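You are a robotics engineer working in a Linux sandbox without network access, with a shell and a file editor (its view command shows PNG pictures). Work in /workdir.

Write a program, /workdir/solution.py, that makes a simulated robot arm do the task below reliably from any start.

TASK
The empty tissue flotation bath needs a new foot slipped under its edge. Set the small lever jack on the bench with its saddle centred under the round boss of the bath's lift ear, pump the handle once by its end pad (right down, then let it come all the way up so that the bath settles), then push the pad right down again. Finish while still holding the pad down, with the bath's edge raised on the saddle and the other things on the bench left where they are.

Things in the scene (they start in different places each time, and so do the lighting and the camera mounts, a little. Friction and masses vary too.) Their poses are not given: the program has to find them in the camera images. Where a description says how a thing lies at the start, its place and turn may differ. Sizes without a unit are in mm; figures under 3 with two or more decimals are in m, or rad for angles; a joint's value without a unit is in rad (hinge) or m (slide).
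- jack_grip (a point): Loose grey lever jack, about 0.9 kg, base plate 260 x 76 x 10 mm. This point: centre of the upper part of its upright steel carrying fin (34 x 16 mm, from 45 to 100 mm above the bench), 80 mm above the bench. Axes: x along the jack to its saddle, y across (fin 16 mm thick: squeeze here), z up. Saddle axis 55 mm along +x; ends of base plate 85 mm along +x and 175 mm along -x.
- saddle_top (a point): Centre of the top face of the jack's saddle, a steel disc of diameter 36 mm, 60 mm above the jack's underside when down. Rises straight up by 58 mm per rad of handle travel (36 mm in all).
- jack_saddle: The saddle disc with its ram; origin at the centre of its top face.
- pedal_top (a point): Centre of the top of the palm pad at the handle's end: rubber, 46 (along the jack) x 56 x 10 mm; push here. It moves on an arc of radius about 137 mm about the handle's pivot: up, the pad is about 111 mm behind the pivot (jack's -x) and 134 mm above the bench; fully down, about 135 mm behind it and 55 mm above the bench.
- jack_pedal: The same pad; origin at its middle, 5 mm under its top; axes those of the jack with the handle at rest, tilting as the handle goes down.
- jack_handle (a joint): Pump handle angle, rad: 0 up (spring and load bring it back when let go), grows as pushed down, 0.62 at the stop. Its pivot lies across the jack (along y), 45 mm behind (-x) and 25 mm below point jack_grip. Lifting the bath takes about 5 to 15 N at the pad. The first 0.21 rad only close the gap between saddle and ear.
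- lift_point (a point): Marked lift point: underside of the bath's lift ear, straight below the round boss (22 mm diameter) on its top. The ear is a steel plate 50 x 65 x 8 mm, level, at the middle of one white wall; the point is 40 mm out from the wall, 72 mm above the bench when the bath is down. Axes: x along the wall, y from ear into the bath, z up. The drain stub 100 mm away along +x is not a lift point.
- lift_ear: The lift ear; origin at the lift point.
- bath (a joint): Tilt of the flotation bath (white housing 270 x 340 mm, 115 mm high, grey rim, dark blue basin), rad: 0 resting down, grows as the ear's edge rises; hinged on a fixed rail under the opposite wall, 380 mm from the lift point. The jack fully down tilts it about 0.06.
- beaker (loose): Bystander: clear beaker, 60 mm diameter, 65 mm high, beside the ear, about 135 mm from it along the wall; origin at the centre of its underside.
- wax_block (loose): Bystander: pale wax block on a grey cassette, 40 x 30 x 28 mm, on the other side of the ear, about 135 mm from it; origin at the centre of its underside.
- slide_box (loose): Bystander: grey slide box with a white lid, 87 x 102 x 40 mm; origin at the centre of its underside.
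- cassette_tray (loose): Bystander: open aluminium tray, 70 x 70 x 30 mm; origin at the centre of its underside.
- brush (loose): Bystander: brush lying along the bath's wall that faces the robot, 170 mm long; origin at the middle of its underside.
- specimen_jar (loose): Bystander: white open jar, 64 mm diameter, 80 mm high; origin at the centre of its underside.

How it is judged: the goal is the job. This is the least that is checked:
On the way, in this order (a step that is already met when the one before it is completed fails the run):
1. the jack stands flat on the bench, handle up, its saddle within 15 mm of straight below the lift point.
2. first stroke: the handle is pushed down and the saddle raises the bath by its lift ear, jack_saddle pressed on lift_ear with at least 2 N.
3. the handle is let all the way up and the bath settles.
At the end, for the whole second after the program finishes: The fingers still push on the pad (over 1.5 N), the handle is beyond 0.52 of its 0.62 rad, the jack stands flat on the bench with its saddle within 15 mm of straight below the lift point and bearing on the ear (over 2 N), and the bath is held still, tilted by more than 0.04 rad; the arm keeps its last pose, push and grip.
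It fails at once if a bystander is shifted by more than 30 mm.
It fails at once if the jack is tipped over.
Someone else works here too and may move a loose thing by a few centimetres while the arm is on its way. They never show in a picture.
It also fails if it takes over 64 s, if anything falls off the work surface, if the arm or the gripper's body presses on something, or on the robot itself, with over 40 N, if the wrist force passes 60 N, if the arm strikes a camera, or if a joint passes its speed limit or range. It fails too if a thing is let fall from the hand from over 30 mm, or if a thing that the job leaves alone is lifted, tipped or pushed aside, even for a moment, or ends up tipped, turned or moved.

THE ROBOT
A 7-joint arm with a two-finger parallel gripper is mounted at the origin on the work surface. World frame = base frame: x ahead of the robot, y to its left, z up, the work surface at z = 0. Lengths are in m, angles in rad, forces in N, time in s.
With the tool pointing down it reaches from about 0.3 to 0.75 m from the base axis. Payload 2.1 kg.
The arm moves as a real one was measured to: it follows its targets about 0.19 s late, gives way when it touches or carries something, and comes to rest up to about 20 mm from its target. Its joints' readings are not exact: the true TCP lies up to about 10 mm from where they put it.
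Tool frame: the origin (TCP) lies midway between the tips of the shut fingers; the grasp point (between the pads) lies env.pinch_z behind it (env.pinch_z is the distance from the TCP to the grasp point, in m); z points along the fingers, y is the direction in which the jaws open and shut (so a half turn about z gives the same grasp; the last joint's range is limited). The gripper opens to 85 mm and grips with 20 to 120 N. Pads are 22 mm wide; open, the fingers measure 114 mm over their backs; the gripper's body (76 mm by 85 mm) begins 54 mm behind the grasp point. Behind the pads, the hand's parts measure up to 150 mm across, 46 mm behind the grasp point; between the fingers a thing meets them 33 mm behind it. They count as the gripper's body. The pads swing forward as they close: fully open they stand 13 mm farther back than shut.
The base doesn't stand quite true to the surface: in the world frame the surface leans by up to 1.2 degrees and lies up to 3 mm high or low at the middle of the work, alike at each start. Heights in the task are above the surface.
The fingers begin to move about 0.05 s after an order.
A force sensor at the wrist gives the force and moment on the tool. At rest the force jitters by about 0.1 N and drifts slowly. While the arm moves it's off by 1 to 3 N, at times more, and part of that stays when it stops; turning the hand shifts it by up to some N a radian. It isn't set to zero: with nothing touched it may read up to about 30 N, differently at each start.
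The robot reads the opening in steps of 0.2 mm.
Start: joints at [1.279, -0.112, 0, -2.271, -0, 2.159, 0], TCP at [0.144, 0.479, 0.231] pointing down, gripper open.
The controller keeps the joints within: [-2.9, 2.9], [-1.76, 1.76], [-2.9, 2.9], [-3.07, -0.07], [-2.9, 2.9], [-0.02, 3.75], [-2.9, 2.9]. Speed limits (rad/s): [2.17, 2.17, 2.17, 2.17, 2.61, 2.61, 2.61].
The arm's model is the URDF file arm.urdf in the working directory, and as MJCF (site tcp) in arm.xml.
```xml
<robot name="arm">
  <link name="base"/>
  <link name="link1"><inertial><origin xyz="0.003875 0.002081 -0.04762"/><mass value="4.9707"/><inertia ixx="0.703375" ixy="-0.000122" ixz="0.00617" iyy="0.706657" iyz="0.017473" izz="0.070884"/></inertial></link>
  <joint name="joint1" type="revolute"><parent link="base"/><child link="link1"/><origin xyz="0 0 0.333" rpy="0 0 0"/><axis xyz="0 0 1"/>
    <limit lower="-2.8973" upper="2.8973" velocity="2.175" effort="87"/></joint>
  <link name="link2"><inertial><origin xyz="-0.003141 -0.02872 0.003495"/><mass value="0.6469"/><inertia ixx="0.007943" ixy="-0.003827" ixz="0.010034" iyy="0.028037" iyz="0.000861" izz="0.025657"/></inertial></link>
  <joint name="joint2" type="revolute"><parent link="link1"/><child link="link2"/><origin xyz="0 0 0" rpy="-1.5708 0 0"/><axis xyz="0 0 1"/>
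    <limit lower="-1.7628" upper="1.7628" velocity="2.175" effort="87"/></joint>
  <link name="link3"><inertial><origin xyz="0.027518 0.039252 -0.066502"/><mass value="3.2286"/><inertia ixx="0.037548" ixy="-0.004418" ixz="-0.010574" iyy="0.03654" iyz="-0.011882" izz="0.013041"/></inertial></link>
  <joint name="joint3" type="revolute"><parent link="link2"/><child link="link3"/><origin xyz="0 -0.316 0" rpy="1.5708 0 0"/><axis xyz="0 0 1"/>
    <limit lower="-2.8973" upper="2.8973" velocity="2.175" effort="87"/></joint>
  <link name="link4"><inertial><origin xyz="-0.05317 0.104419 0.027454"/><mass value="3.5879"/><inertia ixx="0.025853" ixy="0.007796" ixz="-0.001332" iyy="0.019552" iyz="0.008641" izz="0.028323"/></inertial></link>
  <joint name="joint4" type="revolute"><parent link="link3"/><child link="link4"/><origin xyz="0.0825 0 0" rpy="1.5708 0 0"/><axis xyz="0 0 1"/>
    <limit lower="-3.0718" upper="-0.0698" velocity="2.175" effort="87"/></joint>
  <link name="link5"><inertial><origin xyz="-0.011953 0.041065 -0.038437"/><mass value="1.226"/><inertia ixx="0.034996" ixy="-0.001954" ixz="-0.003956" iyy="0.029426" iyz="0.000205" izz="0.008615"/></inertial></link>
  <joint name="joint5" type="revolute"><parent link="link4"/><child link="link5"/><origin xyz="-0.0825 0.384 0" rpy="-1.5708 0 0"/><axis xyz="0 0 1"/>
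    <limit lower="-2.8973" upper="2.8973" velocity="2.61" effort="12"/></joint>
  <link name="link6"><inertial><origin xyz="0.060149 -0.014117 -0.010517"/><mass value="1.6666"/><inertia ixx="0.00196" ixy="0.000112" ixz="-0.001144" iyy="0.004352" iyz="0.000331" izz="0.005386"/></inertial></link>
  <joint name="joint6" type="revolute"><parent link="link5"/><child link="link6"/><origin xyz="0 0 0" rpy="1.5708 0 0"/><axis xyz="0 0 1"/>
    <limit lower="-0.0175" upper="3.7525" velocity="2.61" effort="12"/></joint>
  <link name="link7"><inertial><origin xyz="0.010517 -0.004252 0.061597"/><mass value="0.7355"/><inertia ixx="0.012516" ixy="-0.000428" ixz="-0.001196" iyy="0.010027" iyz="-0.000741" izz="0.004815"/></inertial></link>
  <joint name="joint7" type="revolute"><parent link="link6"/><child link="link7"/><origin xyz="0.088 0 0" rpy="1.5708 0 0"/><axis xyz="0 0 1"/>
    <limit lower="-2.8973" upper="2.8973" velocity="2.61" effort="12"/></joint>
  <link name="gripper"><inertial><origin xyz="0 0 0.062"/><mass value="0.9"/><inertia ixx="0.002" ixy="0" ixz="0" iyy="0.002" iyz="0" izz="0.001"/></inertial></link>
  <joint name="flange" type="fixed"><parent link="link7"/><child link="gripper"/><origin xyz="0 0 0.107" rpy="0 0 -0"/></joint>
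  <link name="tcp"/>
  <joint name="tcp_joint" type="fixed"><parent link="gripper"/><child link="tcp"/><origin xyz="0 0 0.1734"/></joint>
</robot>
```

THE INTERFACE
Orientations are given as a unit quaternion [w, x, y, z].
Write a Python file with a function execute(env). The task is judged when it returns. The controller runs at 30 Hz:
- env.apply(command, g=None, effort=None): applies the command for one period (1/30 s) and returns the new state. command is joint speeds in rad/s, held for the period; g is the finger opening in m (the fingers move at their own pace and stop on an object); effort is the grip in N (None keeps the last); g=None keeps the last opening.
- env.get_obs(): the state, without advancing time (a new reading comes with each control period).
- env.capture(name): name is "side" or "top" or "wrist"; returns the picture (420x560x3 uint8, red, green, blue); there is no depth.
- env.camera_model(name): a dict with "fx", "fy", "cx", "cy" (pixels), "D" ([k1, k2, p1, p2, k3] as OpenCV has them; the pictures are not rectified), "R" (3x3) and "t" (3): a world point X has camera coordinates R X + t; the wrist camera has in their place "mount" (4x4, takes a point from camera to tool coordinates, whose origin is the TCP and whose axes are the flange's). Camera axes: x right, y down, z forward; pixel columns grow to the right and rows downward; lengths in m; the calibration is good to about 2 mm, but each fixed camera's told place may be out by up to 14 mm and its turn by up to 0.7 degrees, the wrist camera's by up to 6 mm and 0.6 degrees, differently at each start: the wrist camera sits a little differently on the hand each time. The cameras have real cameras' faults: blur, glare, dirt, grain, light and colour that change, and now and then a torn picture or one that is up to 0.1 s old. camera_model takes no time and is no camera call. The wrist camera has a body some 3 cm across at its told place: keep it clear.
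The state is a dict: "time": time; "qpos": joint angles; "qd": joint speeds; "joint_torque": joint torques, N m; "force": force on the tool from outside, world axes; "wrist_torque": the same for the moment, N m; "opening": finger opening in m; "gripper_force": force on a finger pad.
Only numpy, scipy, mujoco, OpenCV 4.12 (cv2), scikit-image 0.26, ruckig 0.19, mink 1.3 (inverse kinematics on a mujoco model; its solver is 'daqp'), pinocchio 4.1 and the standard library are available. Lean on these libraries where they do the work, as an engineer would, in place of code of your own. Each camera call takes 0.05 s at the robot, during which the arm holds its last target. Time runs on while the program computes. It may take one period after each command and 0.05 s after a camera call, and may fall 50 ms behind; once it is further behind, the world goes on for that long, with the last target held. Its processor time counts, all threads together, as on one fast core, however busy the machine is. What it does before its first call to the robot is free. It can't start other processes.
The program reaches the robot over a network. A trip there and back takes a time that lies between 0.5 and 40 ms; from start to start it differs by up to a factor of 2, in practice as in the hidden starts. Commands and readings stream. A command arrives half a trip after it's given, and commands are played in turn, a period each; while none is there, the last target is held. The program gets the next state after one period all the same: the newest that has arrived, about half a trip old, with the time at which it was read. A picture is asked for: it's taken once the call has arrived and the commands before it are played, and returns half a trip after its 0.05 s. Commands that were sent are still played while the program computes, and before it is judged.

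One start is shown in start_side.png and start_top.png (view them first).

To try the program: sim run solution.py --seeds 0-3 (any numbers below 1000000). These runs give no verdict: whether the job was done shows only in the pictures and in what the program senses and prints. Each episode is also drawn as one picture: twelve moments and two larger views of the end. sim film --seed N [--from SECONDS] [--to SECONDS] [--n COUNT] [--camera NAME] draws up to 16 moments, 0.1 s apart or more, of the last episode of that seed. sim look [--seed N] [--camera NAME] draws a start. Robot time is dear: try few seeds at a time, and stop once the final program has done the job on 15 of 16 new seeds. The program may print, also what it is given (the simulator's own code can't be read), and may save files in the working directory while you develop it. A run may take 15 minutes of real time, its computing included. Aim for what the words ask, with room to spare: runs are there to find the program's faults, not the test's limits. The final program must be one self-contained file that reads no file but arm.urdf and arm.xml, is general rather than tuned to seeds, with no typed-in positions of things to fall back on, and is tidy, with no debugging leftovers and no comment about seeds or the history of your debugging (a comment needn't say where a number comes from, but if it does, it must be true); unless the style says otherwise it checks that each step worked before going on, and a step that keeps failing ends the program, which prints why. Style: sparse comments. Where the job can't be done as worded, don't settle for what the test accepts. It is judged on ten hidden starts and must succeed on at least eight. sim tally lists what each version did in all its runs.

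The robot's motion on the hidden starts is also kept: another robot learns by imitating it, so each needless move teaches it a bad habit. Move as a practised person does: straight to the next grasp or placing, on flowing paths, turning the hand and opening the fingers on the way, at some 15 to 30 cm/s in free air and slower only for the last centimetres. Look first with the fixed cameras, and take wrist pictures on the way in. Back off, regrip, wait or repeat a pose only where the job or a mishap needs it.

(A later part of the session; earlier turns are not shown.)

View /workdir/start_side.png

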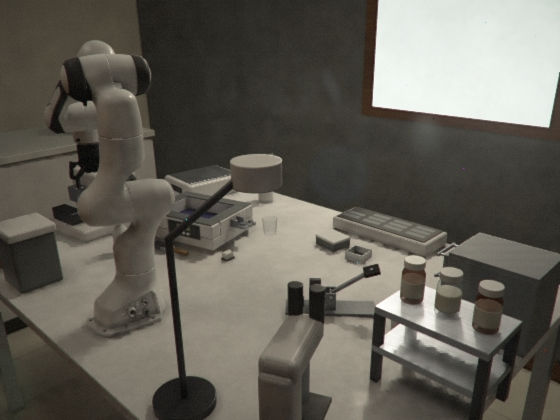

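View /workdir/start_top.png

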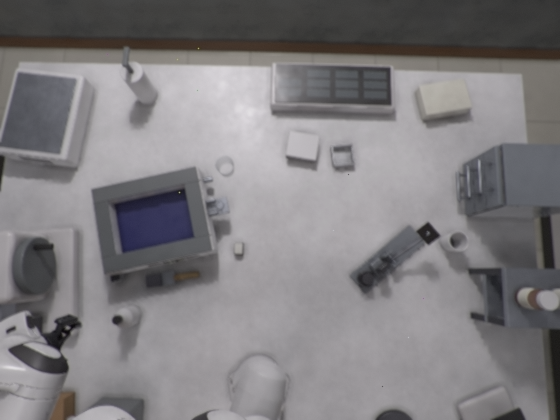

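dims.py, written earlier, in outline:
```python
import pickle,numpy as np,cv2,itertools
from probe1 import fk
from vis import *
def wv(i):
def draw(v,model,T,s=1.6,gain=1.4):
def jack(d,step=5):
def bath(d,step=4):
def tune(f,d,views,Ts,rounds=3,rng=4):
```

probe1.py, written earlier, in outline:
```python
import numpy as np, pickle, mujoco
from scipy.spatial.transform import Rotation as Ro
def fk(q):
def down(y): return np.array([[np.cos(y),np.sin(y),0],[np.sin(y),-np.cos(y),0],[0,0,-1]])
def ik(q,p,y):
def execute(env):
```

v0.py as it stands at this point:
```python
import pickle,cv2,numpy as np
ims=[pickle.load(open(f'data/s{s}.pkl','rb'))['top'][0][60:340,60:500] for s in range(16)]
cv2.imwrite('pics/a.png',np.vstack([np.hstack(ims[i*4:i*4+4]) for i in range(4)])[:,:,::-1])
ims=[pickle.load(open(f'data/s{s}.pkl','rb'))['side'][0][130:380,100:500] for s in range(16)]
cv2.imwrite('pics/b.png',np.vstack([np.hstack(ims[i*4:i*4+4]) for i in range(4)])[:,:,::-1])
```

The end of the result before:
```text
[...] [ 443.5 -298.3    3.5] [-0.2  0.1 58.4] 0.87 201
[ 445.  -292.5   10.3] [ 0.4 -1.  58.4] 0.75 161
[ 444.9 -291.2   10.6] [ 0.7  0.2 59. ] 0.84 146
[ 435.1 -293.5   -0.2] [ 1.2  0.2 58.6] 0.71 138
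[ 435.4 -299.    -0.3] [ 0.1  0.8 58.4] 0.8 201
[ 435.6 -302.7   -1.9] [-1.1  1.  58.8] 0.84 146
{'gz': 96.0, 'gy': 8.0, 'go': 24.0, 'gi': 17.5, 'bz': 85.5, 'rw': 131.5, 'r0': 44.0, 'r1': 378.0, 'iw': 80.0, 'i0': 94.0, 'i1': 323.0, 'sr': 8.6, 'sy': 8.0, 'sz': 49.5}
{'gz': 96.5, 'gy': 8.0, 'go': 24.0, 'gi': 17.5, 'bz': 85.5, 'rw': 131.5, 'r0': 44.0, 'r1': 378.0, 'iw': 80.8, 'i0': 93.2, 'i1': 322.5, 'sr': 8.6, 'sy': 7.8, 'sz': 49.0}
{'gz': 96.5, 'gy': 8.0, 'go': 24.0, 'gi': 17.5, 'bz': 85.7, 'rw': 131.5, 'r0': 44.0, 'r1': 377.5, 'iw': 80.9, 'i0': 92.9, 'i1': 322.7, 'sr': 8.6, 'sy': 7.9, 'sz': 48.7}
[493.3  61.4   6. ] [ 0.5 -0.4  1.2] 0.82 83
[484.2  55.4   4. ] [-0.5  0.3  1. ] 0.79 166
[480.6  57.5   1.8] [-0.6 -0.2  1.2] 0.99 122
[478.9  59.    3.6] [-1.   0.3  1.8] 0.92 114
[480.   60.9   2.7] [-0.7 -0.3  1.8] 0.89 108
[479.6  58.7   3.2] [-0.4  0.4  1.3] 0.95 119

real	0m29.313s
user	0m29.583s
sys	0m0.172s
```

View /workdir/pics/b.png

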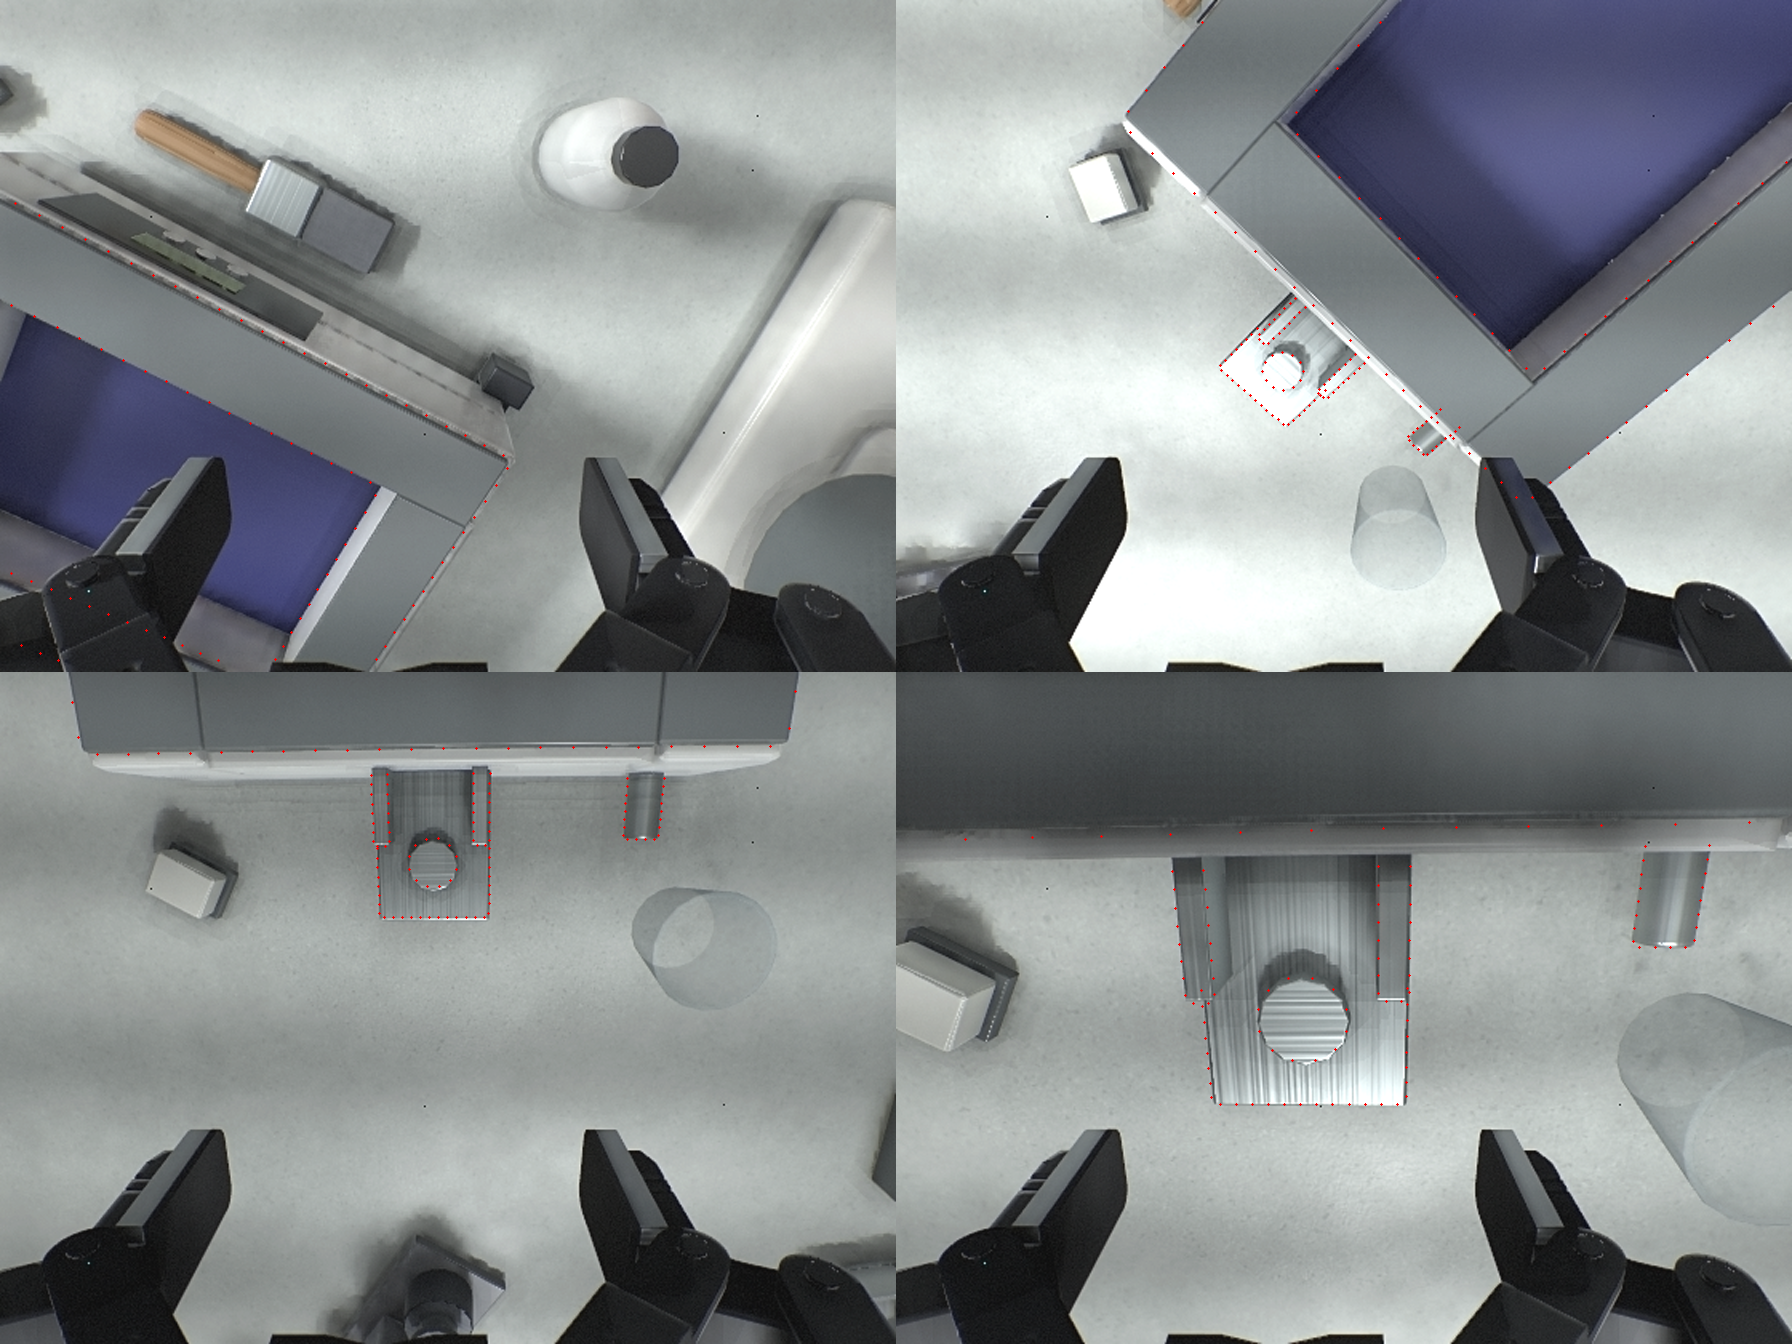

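```bash
cd /workdir; cat > d2.py <<'E'
from dims import *
dj=dict(tilt=28,px=-156,pz=134,cz=48,cr=22.5,b0=-17,b1=17,bw=24)
out=[]
for z in (-0.004,0.003,0.01):
    v=wv(8); T,s=v.search(jack(dj),pose(.44,-.295,z,1.025),.02,.0005)
    print(T[:3,3],s,fk(pics[8][0]['qpos'])[:3,3])
    out.append(draw(v,jack(dj,3),T,4,1.6)[400:1600,850:1450])
cv2.imwrite('pics/a.png',np.hstack(out)[:,:,::-1])
E
python d2.py
```

View /workdir/pics/a.png

```text
[ 0.4 -0.3 -0. ] 0.25229585 [ 0.4 -0.3  0.1]
[ 0.4 -0.3  0. ] 0.30374625 [ 0.4 -0.3  0.1]
[ 0.4 -0.3  0. ] 0.3375424 [ 0.4 -0.3  0.1]
```

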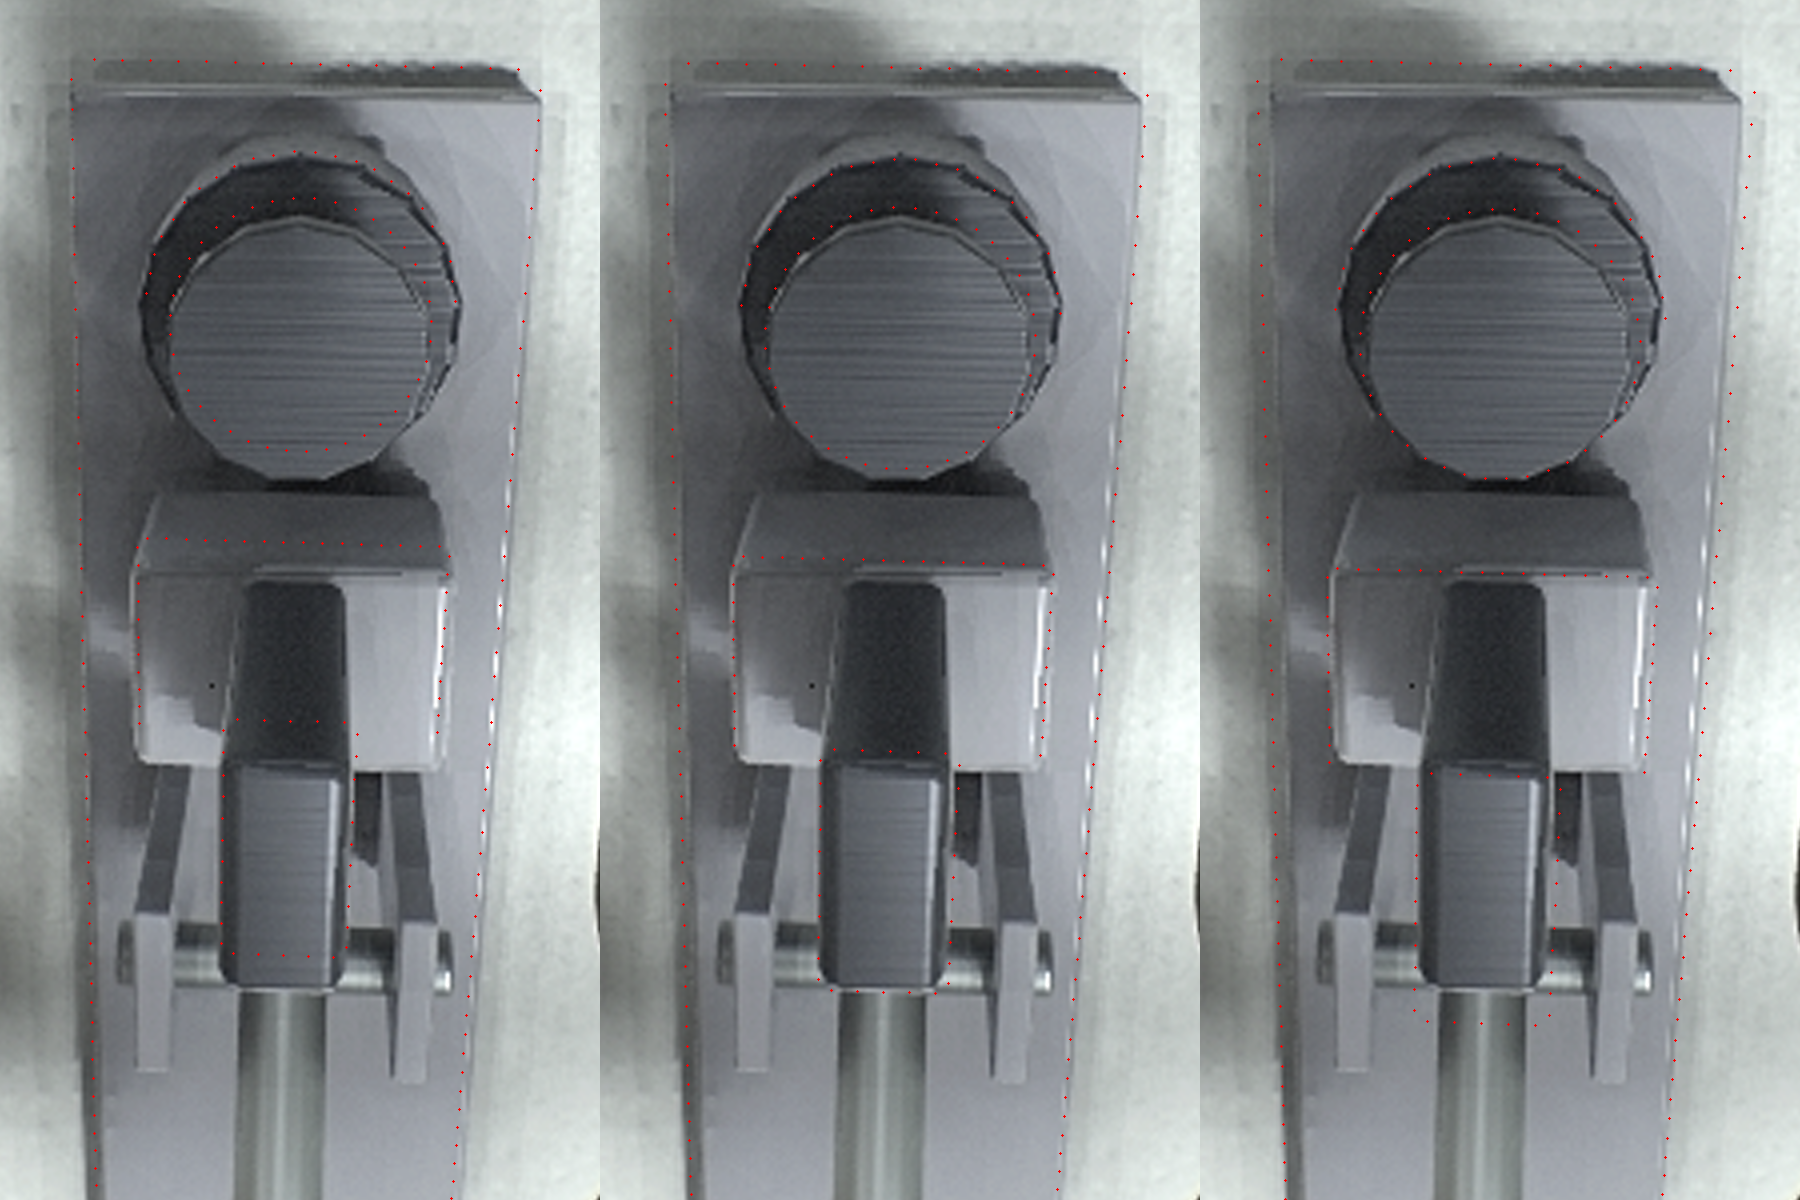

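```bash
cd /workdir; cat > d2.py <<'E'
from dims import *
def known(step=3):
    return np.vstack([edge(rectangle(-175,85,-38,38,10),step*2,0,0,True),edge(circle(55,0,60,18,16),step,0,0,True),edge(rectangle(-17,17,-8,8,100),step,0,0,True)])
V=[wv(i) for i in (6,7,8,10,11,12)];Ts=[]
for v in V:
    T,s=v.search(known(),pose(.44,-.295,-.002,1.022),.012,.0007,np.arange(-.015,.016,.005),np.arange(-.006,.007,.002))
    T,q,n=v.refine(known(),T,[.03,.03,.02,.02,.02,.2],(3,2,2)); Ts.append(T)
    print(T[:3,3]*1e3,Rotation.from_matrix(T[:3,:3]).as_euler('xyz',True),round(q,2),n)
def sc(mo):
    t=0
    for v,T in zip(V,Ts):
        _,uv,_,n,seen=v.samples(mo,T); t+=v.strength(uv[:,None],n,mo[:,6]).mean()
    return t
def best(f,*rs):
    r=sorted([(round(float(sc(f(*a))),2),tuple(map(float,a))) for a in itertools.product(*rs)])[::-1]; print(r[:6])
A=np.arange
best(lambda z,r:edge(circle(55,0,z,r,16)[12:]+circle(55,0,z,r,16)[:5],3,1),A(40,56,1),A(20,26,.5))
best(lambda r:edge(circle(55,0,60,r,16),3,0,0,True),A(16,20,.25))
best(lambda z,a,w:edge(rectangle(-a,a,-w,w,z),3,0,0,True),A(42,48,1),A(16,24,1),A(22,27,.5))
best(lambda z,a,w:np.vstack([edge([(-45-a,y,z),(-45+a,y,z)],3) for y in (-w,w)]),A(58,72,1),[10],A(14,27,.5))
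best(lambda z,a:np.vstack([edge([(x,y-2.5,z),(x,y+2.5,z)],2) for y in (-20,20) for x in(-45-a,-45+a)]),A(58,72,1),A(10,18,.5))
best(lambda z,x:edge([(x,-35,z),(x,35,z)],3),[0,10],A(80,92,.5))
def pad(t,px,pz): 
    c,s=np.cos(t),np.sin(t); return edge([(px+a*c,b,pz-a*s) for a,b,_ in rectangle(-23,23,-28,28,0)],4,1,0,True)
best(pad,A(.2,.4,.03),A(-160,-152,1),A(130,138,1))
cv2.imwrite('pics/a.png',np.hstack([draw(V[i],known(),Ts[i],3,1.6)[250:1260,650:1100] for i in (0,1,2)])[:,:,::-1])
E
python d2.py
```

View /workdir/pics/a.png

```text
[ 442.7 -300.8    1.1] [-0.5  0.4 59.1] 0.93 176
[ 443.5 -297.9    0.7] [-0.5  0.3 59.1] 0.89 176
[ 444.9 -294.6    0.7] [-0.5 -0.2 59.2] 0.87 159
[ 435.8 -297.7   -4.6] [-0.3 -0.1 59. ] 0.84 115
[ 435.  -299.2    1.5] [-0.3  0.4 57.9] 0.8 176
[ 434.9 -303.1    0.1] [-0.3 -0.  59. ] 0.81 132
[(3.29, (45.0, 24.0)), (3.28, (44.0, 24.0)), (3.27, (46.0, 24.0)), (3.26, (41.0, 24.0)), (3.25, (40.0, 24.0)), (3.24, (42.0, 24.0))]
[(3.03, (18.25,)), (3.03, (18.0,)), (2.92, (18.5,)), (2.85, (17.75,)), (2.78, (18.75,)), (2.69, (17.5,))]
[(2.17, (47.0, 16.0, 23.5)), (2.14, (47.0, 17.0, 25.0)), (2.13, (47.0, 16.0, 24.0)), (2.12, (47.0, 17.0, 23.5)), (2.12, (47.0, 16.0, 25.0)), (2.11, (46.0, 16.0, 23.5))]
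[(3.91, (71.0, 10.0, 17.5)), (3.91, (69.0, 10.0, 17.5)), (3.9, (70.0, 10.0, 17.5)), (3.85, (71.0, 10.0, 17.0)), (3.83, (68.0, 10.0, 17.5)), (3.8, (70.0, 10.0, 17.0))]
[(1.96, (70.0, 17.0)), (1.96, (70.0, 16.5)), (1.91, (69.0, 16.5)), (1.89, (69.0, 17.0)), (1.87, (71.0, 17.0)), (1.83, (69.0, 16.0))]
[(2.27, (0.0, 88.5)), (2.26, (0.0, 89.0)), (2.23, (10.0, 89.0)), (2.21, (10.0, 89.5)), (2.17, (0.0, 89.5)), (2.16, (10.0, 84.5))]
[(2.23, (0.29000000000000004, -153.0, 136.0)), (2.22, (0.32, -153.0, 136.0)), (2.2, (0.35, -153.0, 136.0)), (2.19, (0.26, -153.0, 137.0)), (2.17, (0.23, -153.0, 137.0)), (2.16, (0.29000000000000004, -153.0, 137.0))]
```

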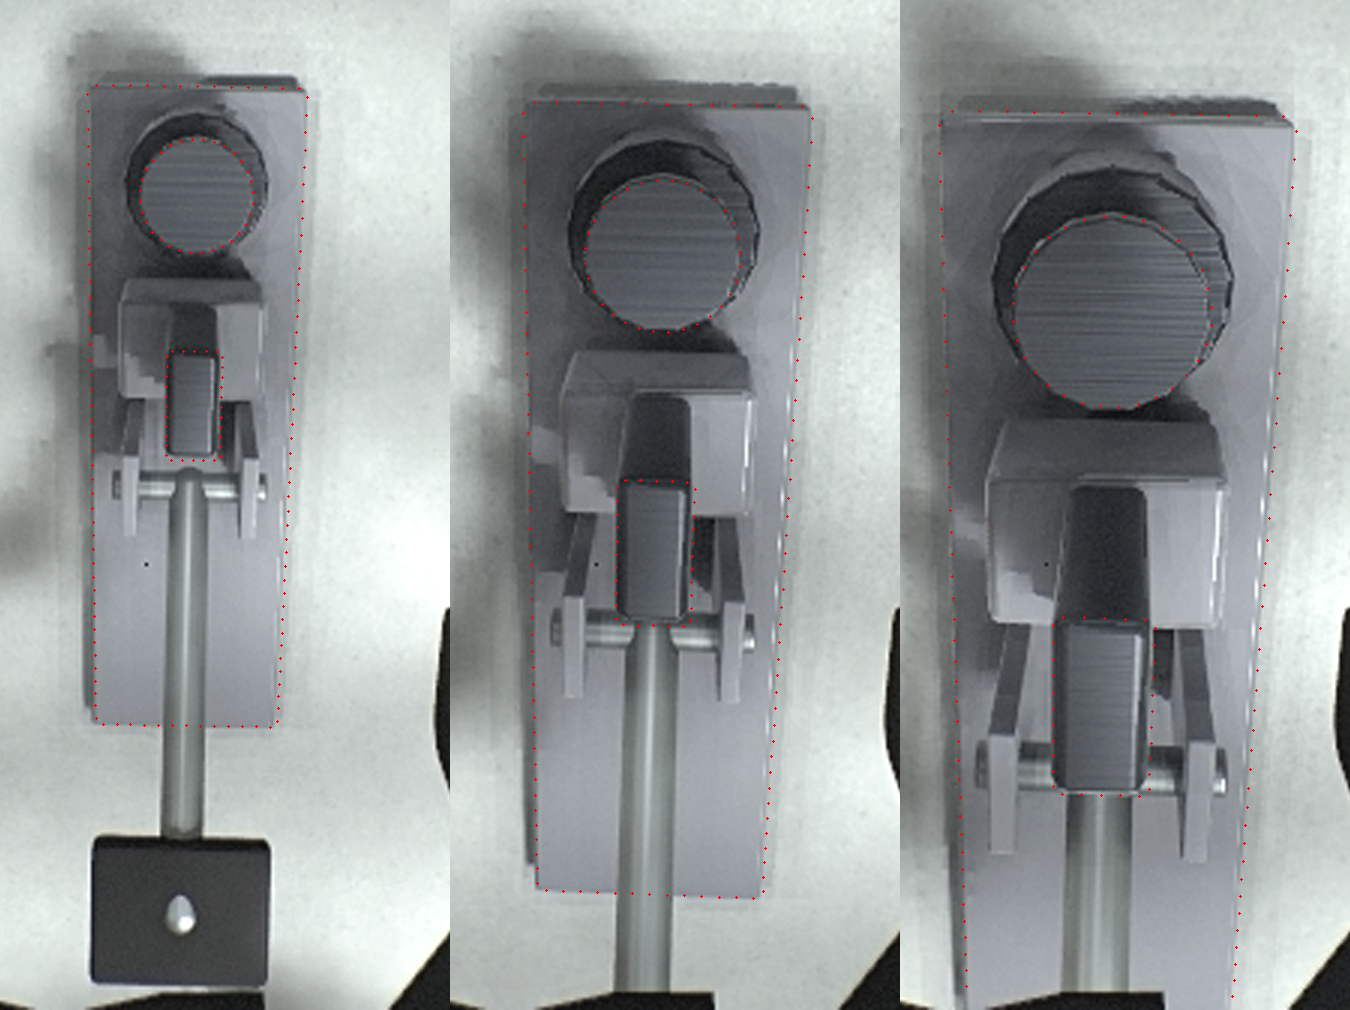

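```bash
cd /workdir; cat > armsim.py <<'E'
import numpy as np, mujoco, pickle
KQ=np.array([40,30,50,25,35,25,10.]);KQD=np.array([4,6,5,5,3,2,1.]);KX=np.array([400]*3+[15]*3);KXD=np.array([37]*3+[2]*3)
class Sim:
    def __init__(s,fr,visc,bias,delay,mass=0):
        s.M=mujoco.MjModel.from_xml_path('arm.xml'); s.M.opt.timestep=1/300; s.M.opt.integrator=3; s.D=mujoco.MjData(s.M)
        s.M.dof_frictionloss[:]=fr; s.M.dof_damping[:]=visc; s.M.dof_solimp[:,:2]=.99; s.bias=bias; s.delay=delay; s.mass=mass
        s.D.qpos[:]=[1.279,-0.107,0,-2.275,0,2.159,0]; s.J=np.zeros((6,7)); s.ext=np.zeros(3); s.Jt=np.zeros((3,7))
    def step(s,qt):
        M,D,J=s.M,s.D,s.J; mujoco.mj_step1(M,D)
        mujoco.mj_jac(M,D,J[:3],J[3:],D.xpos[-1],M.nbody-1); mujoco.mj_jacSite(M,D,s.Jt,None,0)
        e=qt-D.qpos; v=D.qvel
        D.qfrc_applied[:]=D.qfrc_bias+KQ*e-KQD*v+J.T@(KX*(J@e)-KXD*(J@v))+s.bias-J[2]*s.mass*9.81+s.Jt.T@s.ext
        mujoco.mj_step2(M,D)
if __name__=='__main__':
    from scipy.optimize import least_squares
    np.set_printoptions(precision=3,suppress=True,linewidth=200)
    log,_,_=pickle.load(open('data/p1.pkl','rb'))
    t=np.array([o['time'] for _,o in log]); Q=np.array([o['qpos'] for _,o in log]); QT=np.array([q for q,_ in log])
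    def res(x):
        s=Sim(np.abs(x[:7]),np.abs(x[7:14]),np.zeros(7),0,x[15]); ts=np.arange(0,t[-1]+.01,1/300)
        T=np.stack([np.interp(ts-x[14],t,QT[:,j]) for j in range(7)],1); out=[]
        for q in T: s.step(q); out.append(s.D.qpos.copy())
        out=np.array(out); return np.r_[(np.stack([np.interp(t,ts,out[:,j]) for j in range(7)],1)-Q).ravel(),1e-3*x[:14]]
    r=least_squares(res,np.r_[.8,.8,.6,.8,.6,.5,.3,[.2]*7,.06,.2],diff_step=.02,max_nfev=15); print(r.x,np.std(r.fun[:-14].reshape(-1,7),0)*1e3)
E
time python armsim.py
cat > sw.py <<'E'
from probe1 import *
np.set_printoptions(precision=2,suppress=True,linewidth=200)
for p in ([.4,-.2,.06],[.45,-.3,.06],[.55,-.42,.06],[.45,-.3,.25]):
  q=np.array([-.5,.3,0,-2.2,0,2.5,2.5])
  for q3 in np.arange(0,-1.01,-.25):
    q[2]=q3; q=ik(ik(q,np.array(p),np.arctan2(p[1],p[0])-3.14),np.array(p),np.arctan2(p[1],p[0])-3.14); fk(q); print(p,q,D.xpos[4])
E
python sw.py
```

```text
[0.83  0.77  0.839 0.904 0.395 0.602 0.385 1.765 2.82  0.011 0.423 0.204 0.688 0.384 0.09  0.401] [0.522 1.783 0.792 1.244 0.456 0.876 0.921]
[0.4, -0.2, 0.06] [-0.46  0.08  0.   -2.58 -0.    2.66  3.14] [ 0.1  -0.05  0.64]
[0.4, -0.2, 0.06] [-0.21  0.08 -0.25 -2.58  0.04  2.66  3.11] [ 0.1  -0.04  0.64]
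[0.4, -0.2, 0.06] [ 0.05  0.09 -0.5  -2.58  0.09  2.65  3.07] [ 0.1  -0.03  0.64]
[0.4, -0.2, 0.06] [ 0.31  0.11 -0.75 -2.58  0.16  2.65  3.03] [ 0.11 -0.02  0.64]
[0.4, -0.2, 0.06] [ 0.58  0.15 -1.   -2.57  0.27  2.64  2.95] [ 0.12 -0.01  0.64]
[0.45, -0.3, 0.06] [-0.59  0.29  0.   -2.26 -0.    2.55  3.14] [ 0.14 -0.09  0.61]
[0.45, -0.3, 0.06] [-0.33  0.3  -0.25 -2.26  0.13  2.54  3.05] [ 0.15 -0.07  0.61]
[0.45, -0.3, 0.06] [-0.08  0.33 -0.5  -2.25  0.27  2.53  2.95] [ 0.17 -0.05  0.61]
[0.45, -0.3, 0.06] [ 0.18  0.4  -0.75 -2.24  0.45  2.49  2.83] [ 0.19 -0.02  0.6 ]
[0.45, -0.3, 0.06] [ 0.42  0.54 -1.   -2.22  0.7   2.4   2.67] [0.21 0.02 0.58]
[0.55, -0.42, 0.06] [-0.65  0.67  0.   -1.62 -0.    2.29  3.14] [ 0.21 -0.16  0.53]
[0.55, -0.42, 0.06] [-0.44  0.68 -0.25 -1.62  0.21  2.27  3.02] [ 0.23 -0.13  0.53]
[0.55, -0.42, 0.06] [-0.24  0.74 -0.5  -1.61  0.42  2.23  2.9 ] [ 0.25 -0.1   0.52]
[0.55, -0.42, 0.06] [-0.05  0.84 -0.75 -1.59  0.66  2.16  2.78] [ 0.27 -0.07  0.5 ]
[0.55, -0.42, 0.06] [ 0.1   1.   -1.   -1.56  0.91  2.04  2.67] [ 0.29 -0.04  0.47]
[0.45, -0.3, 0.25] [-0.59 -0.01  0.   -2.1  -0.    2.09  3.14] [ 0.07 -0.04  0.65]
[0.45, -0.3, 0.25] [-0.34 -0.01 -0.25 -2.1  -0.    2.09  3.14] [ 0.06 -0.04  0.65]
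[0.45, -0.3, 0.25] [-0.09 -0.01 -0.5  -2.1  -0.01  2.09  3.15] [ 0.06 -0.05  0.65]
[0.45, -0.3, 0.25] [ 0.16 -0.02 -0.75 -2.1  -0.01  2.09  3.15] [ 0.06 -0.05  0.65]
[0.45, -0.3, 0.25] [ 0.42 -0.02 -1.   -2.1  -0.02  2.09  3.16] [ 0.06 -0.05  0.65]

real	0m47.190s
user	0m49.937s
sys	0m0.201s
```

```bash
cd /workdir; cat > fing.py <<'E'
from dims import *
S=[pickle.load(open(f'data/s{s}.pkl','rb')) for s in range(16)]
def fingers(d):
    h=42.7;o=h+d['t'];z=d['z'];w=11;b=d['b']
    r=[]
    for s in (1,-1):
        r+= [edge([(w,s*h,z+b),(w,s*h,z),(-w,s*h,z),(-w,s*o,z),(-w,s*o,z+b*.55)],2)]
    return np.vstack(r)
d=dict(t=7.5,z=-13,b=-36)
out=[];R=[]
for D in S:
    v=View(D['wrist'][0],D['m_wrist'],np.linalg.inv(D['m_wrist']['mount']))
    T,s=v.search(fingers(d),np.eye(4),.009,.0005,(0,),np.arange(-.008,.0081,.001))
    T,q,n=v.refine(fingers(d),T,[.01,.01,.01,.005,.005,.005],(3,2,2))
    R.append(T[:3,3]*1e3); print(T[:3,3]*1e3,Rotation.from_matrix(T[:3,:3]).as_euler('xyz',True),round(q,2),n)
    im=draw(v,fingers(d),T,3,2.0); out.append(np.hstack([im[780:1200,150:550],im[780:1200,1000:1400]]))
print(np.mean(R,0),np.std(R,0))
cv2.imwrite('pics/a.png',np.vstack([np.hstack(out[i*2:i*2+2]) for i in range(3)])[:,:,::-1])
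E
python fing.py
```

View /workdir/pics/a.png

```text
[ 3.4  4.  -2. ] [0. 0. 0.] 0.92 86
[ 3.9 -2.  -3.4] [0. 0. 0.] 0.9 86
[9.5 1.9 7. ] [0. 0. 0.] 0.77 86
[ 0.5 -0.  -3.7] [0. 0. 0.] 0.83 86
[ 0.2 -0.1  3.7] [0. 0. 0.] 0.87 86
[-3.3 -1.5  1.6] [0.1 0.  0.1] 0.85 86
[ 1.  -1.9 -5.4] [0. 0. 0.] 0.91 86
[ 1.1  1.6 -2.6] [0. 0. 0.] 0.9 86
[ 2.1  2.2 -2.3] [0.1 0.  0.1] 0.87 86
[ 1.3 -2.5 -2.3] [-0.  0. -0.] 0.76 86
[4.6 3.6 1.1] [ 0.  0. -0.] 0.97 86
[ 5.7 -1.7  0.6] [0.1 0.  0. ] 0.91 86
[-1.1  0.6 -4.8] [0. 0. 0.] 0.92 86
[ 1.1 -3.  -3.7] [0.1 0.  0. ] 0.91 86
[ 3.6 -1.4 -2.1] [0. 0. 0.] 0.92 86
[-0.   5.6 -4.9] [0.1 0.  0.1] 0.84 86
[ 2.1  0.3 -1.5] [2.9 2.5 3.3]
```

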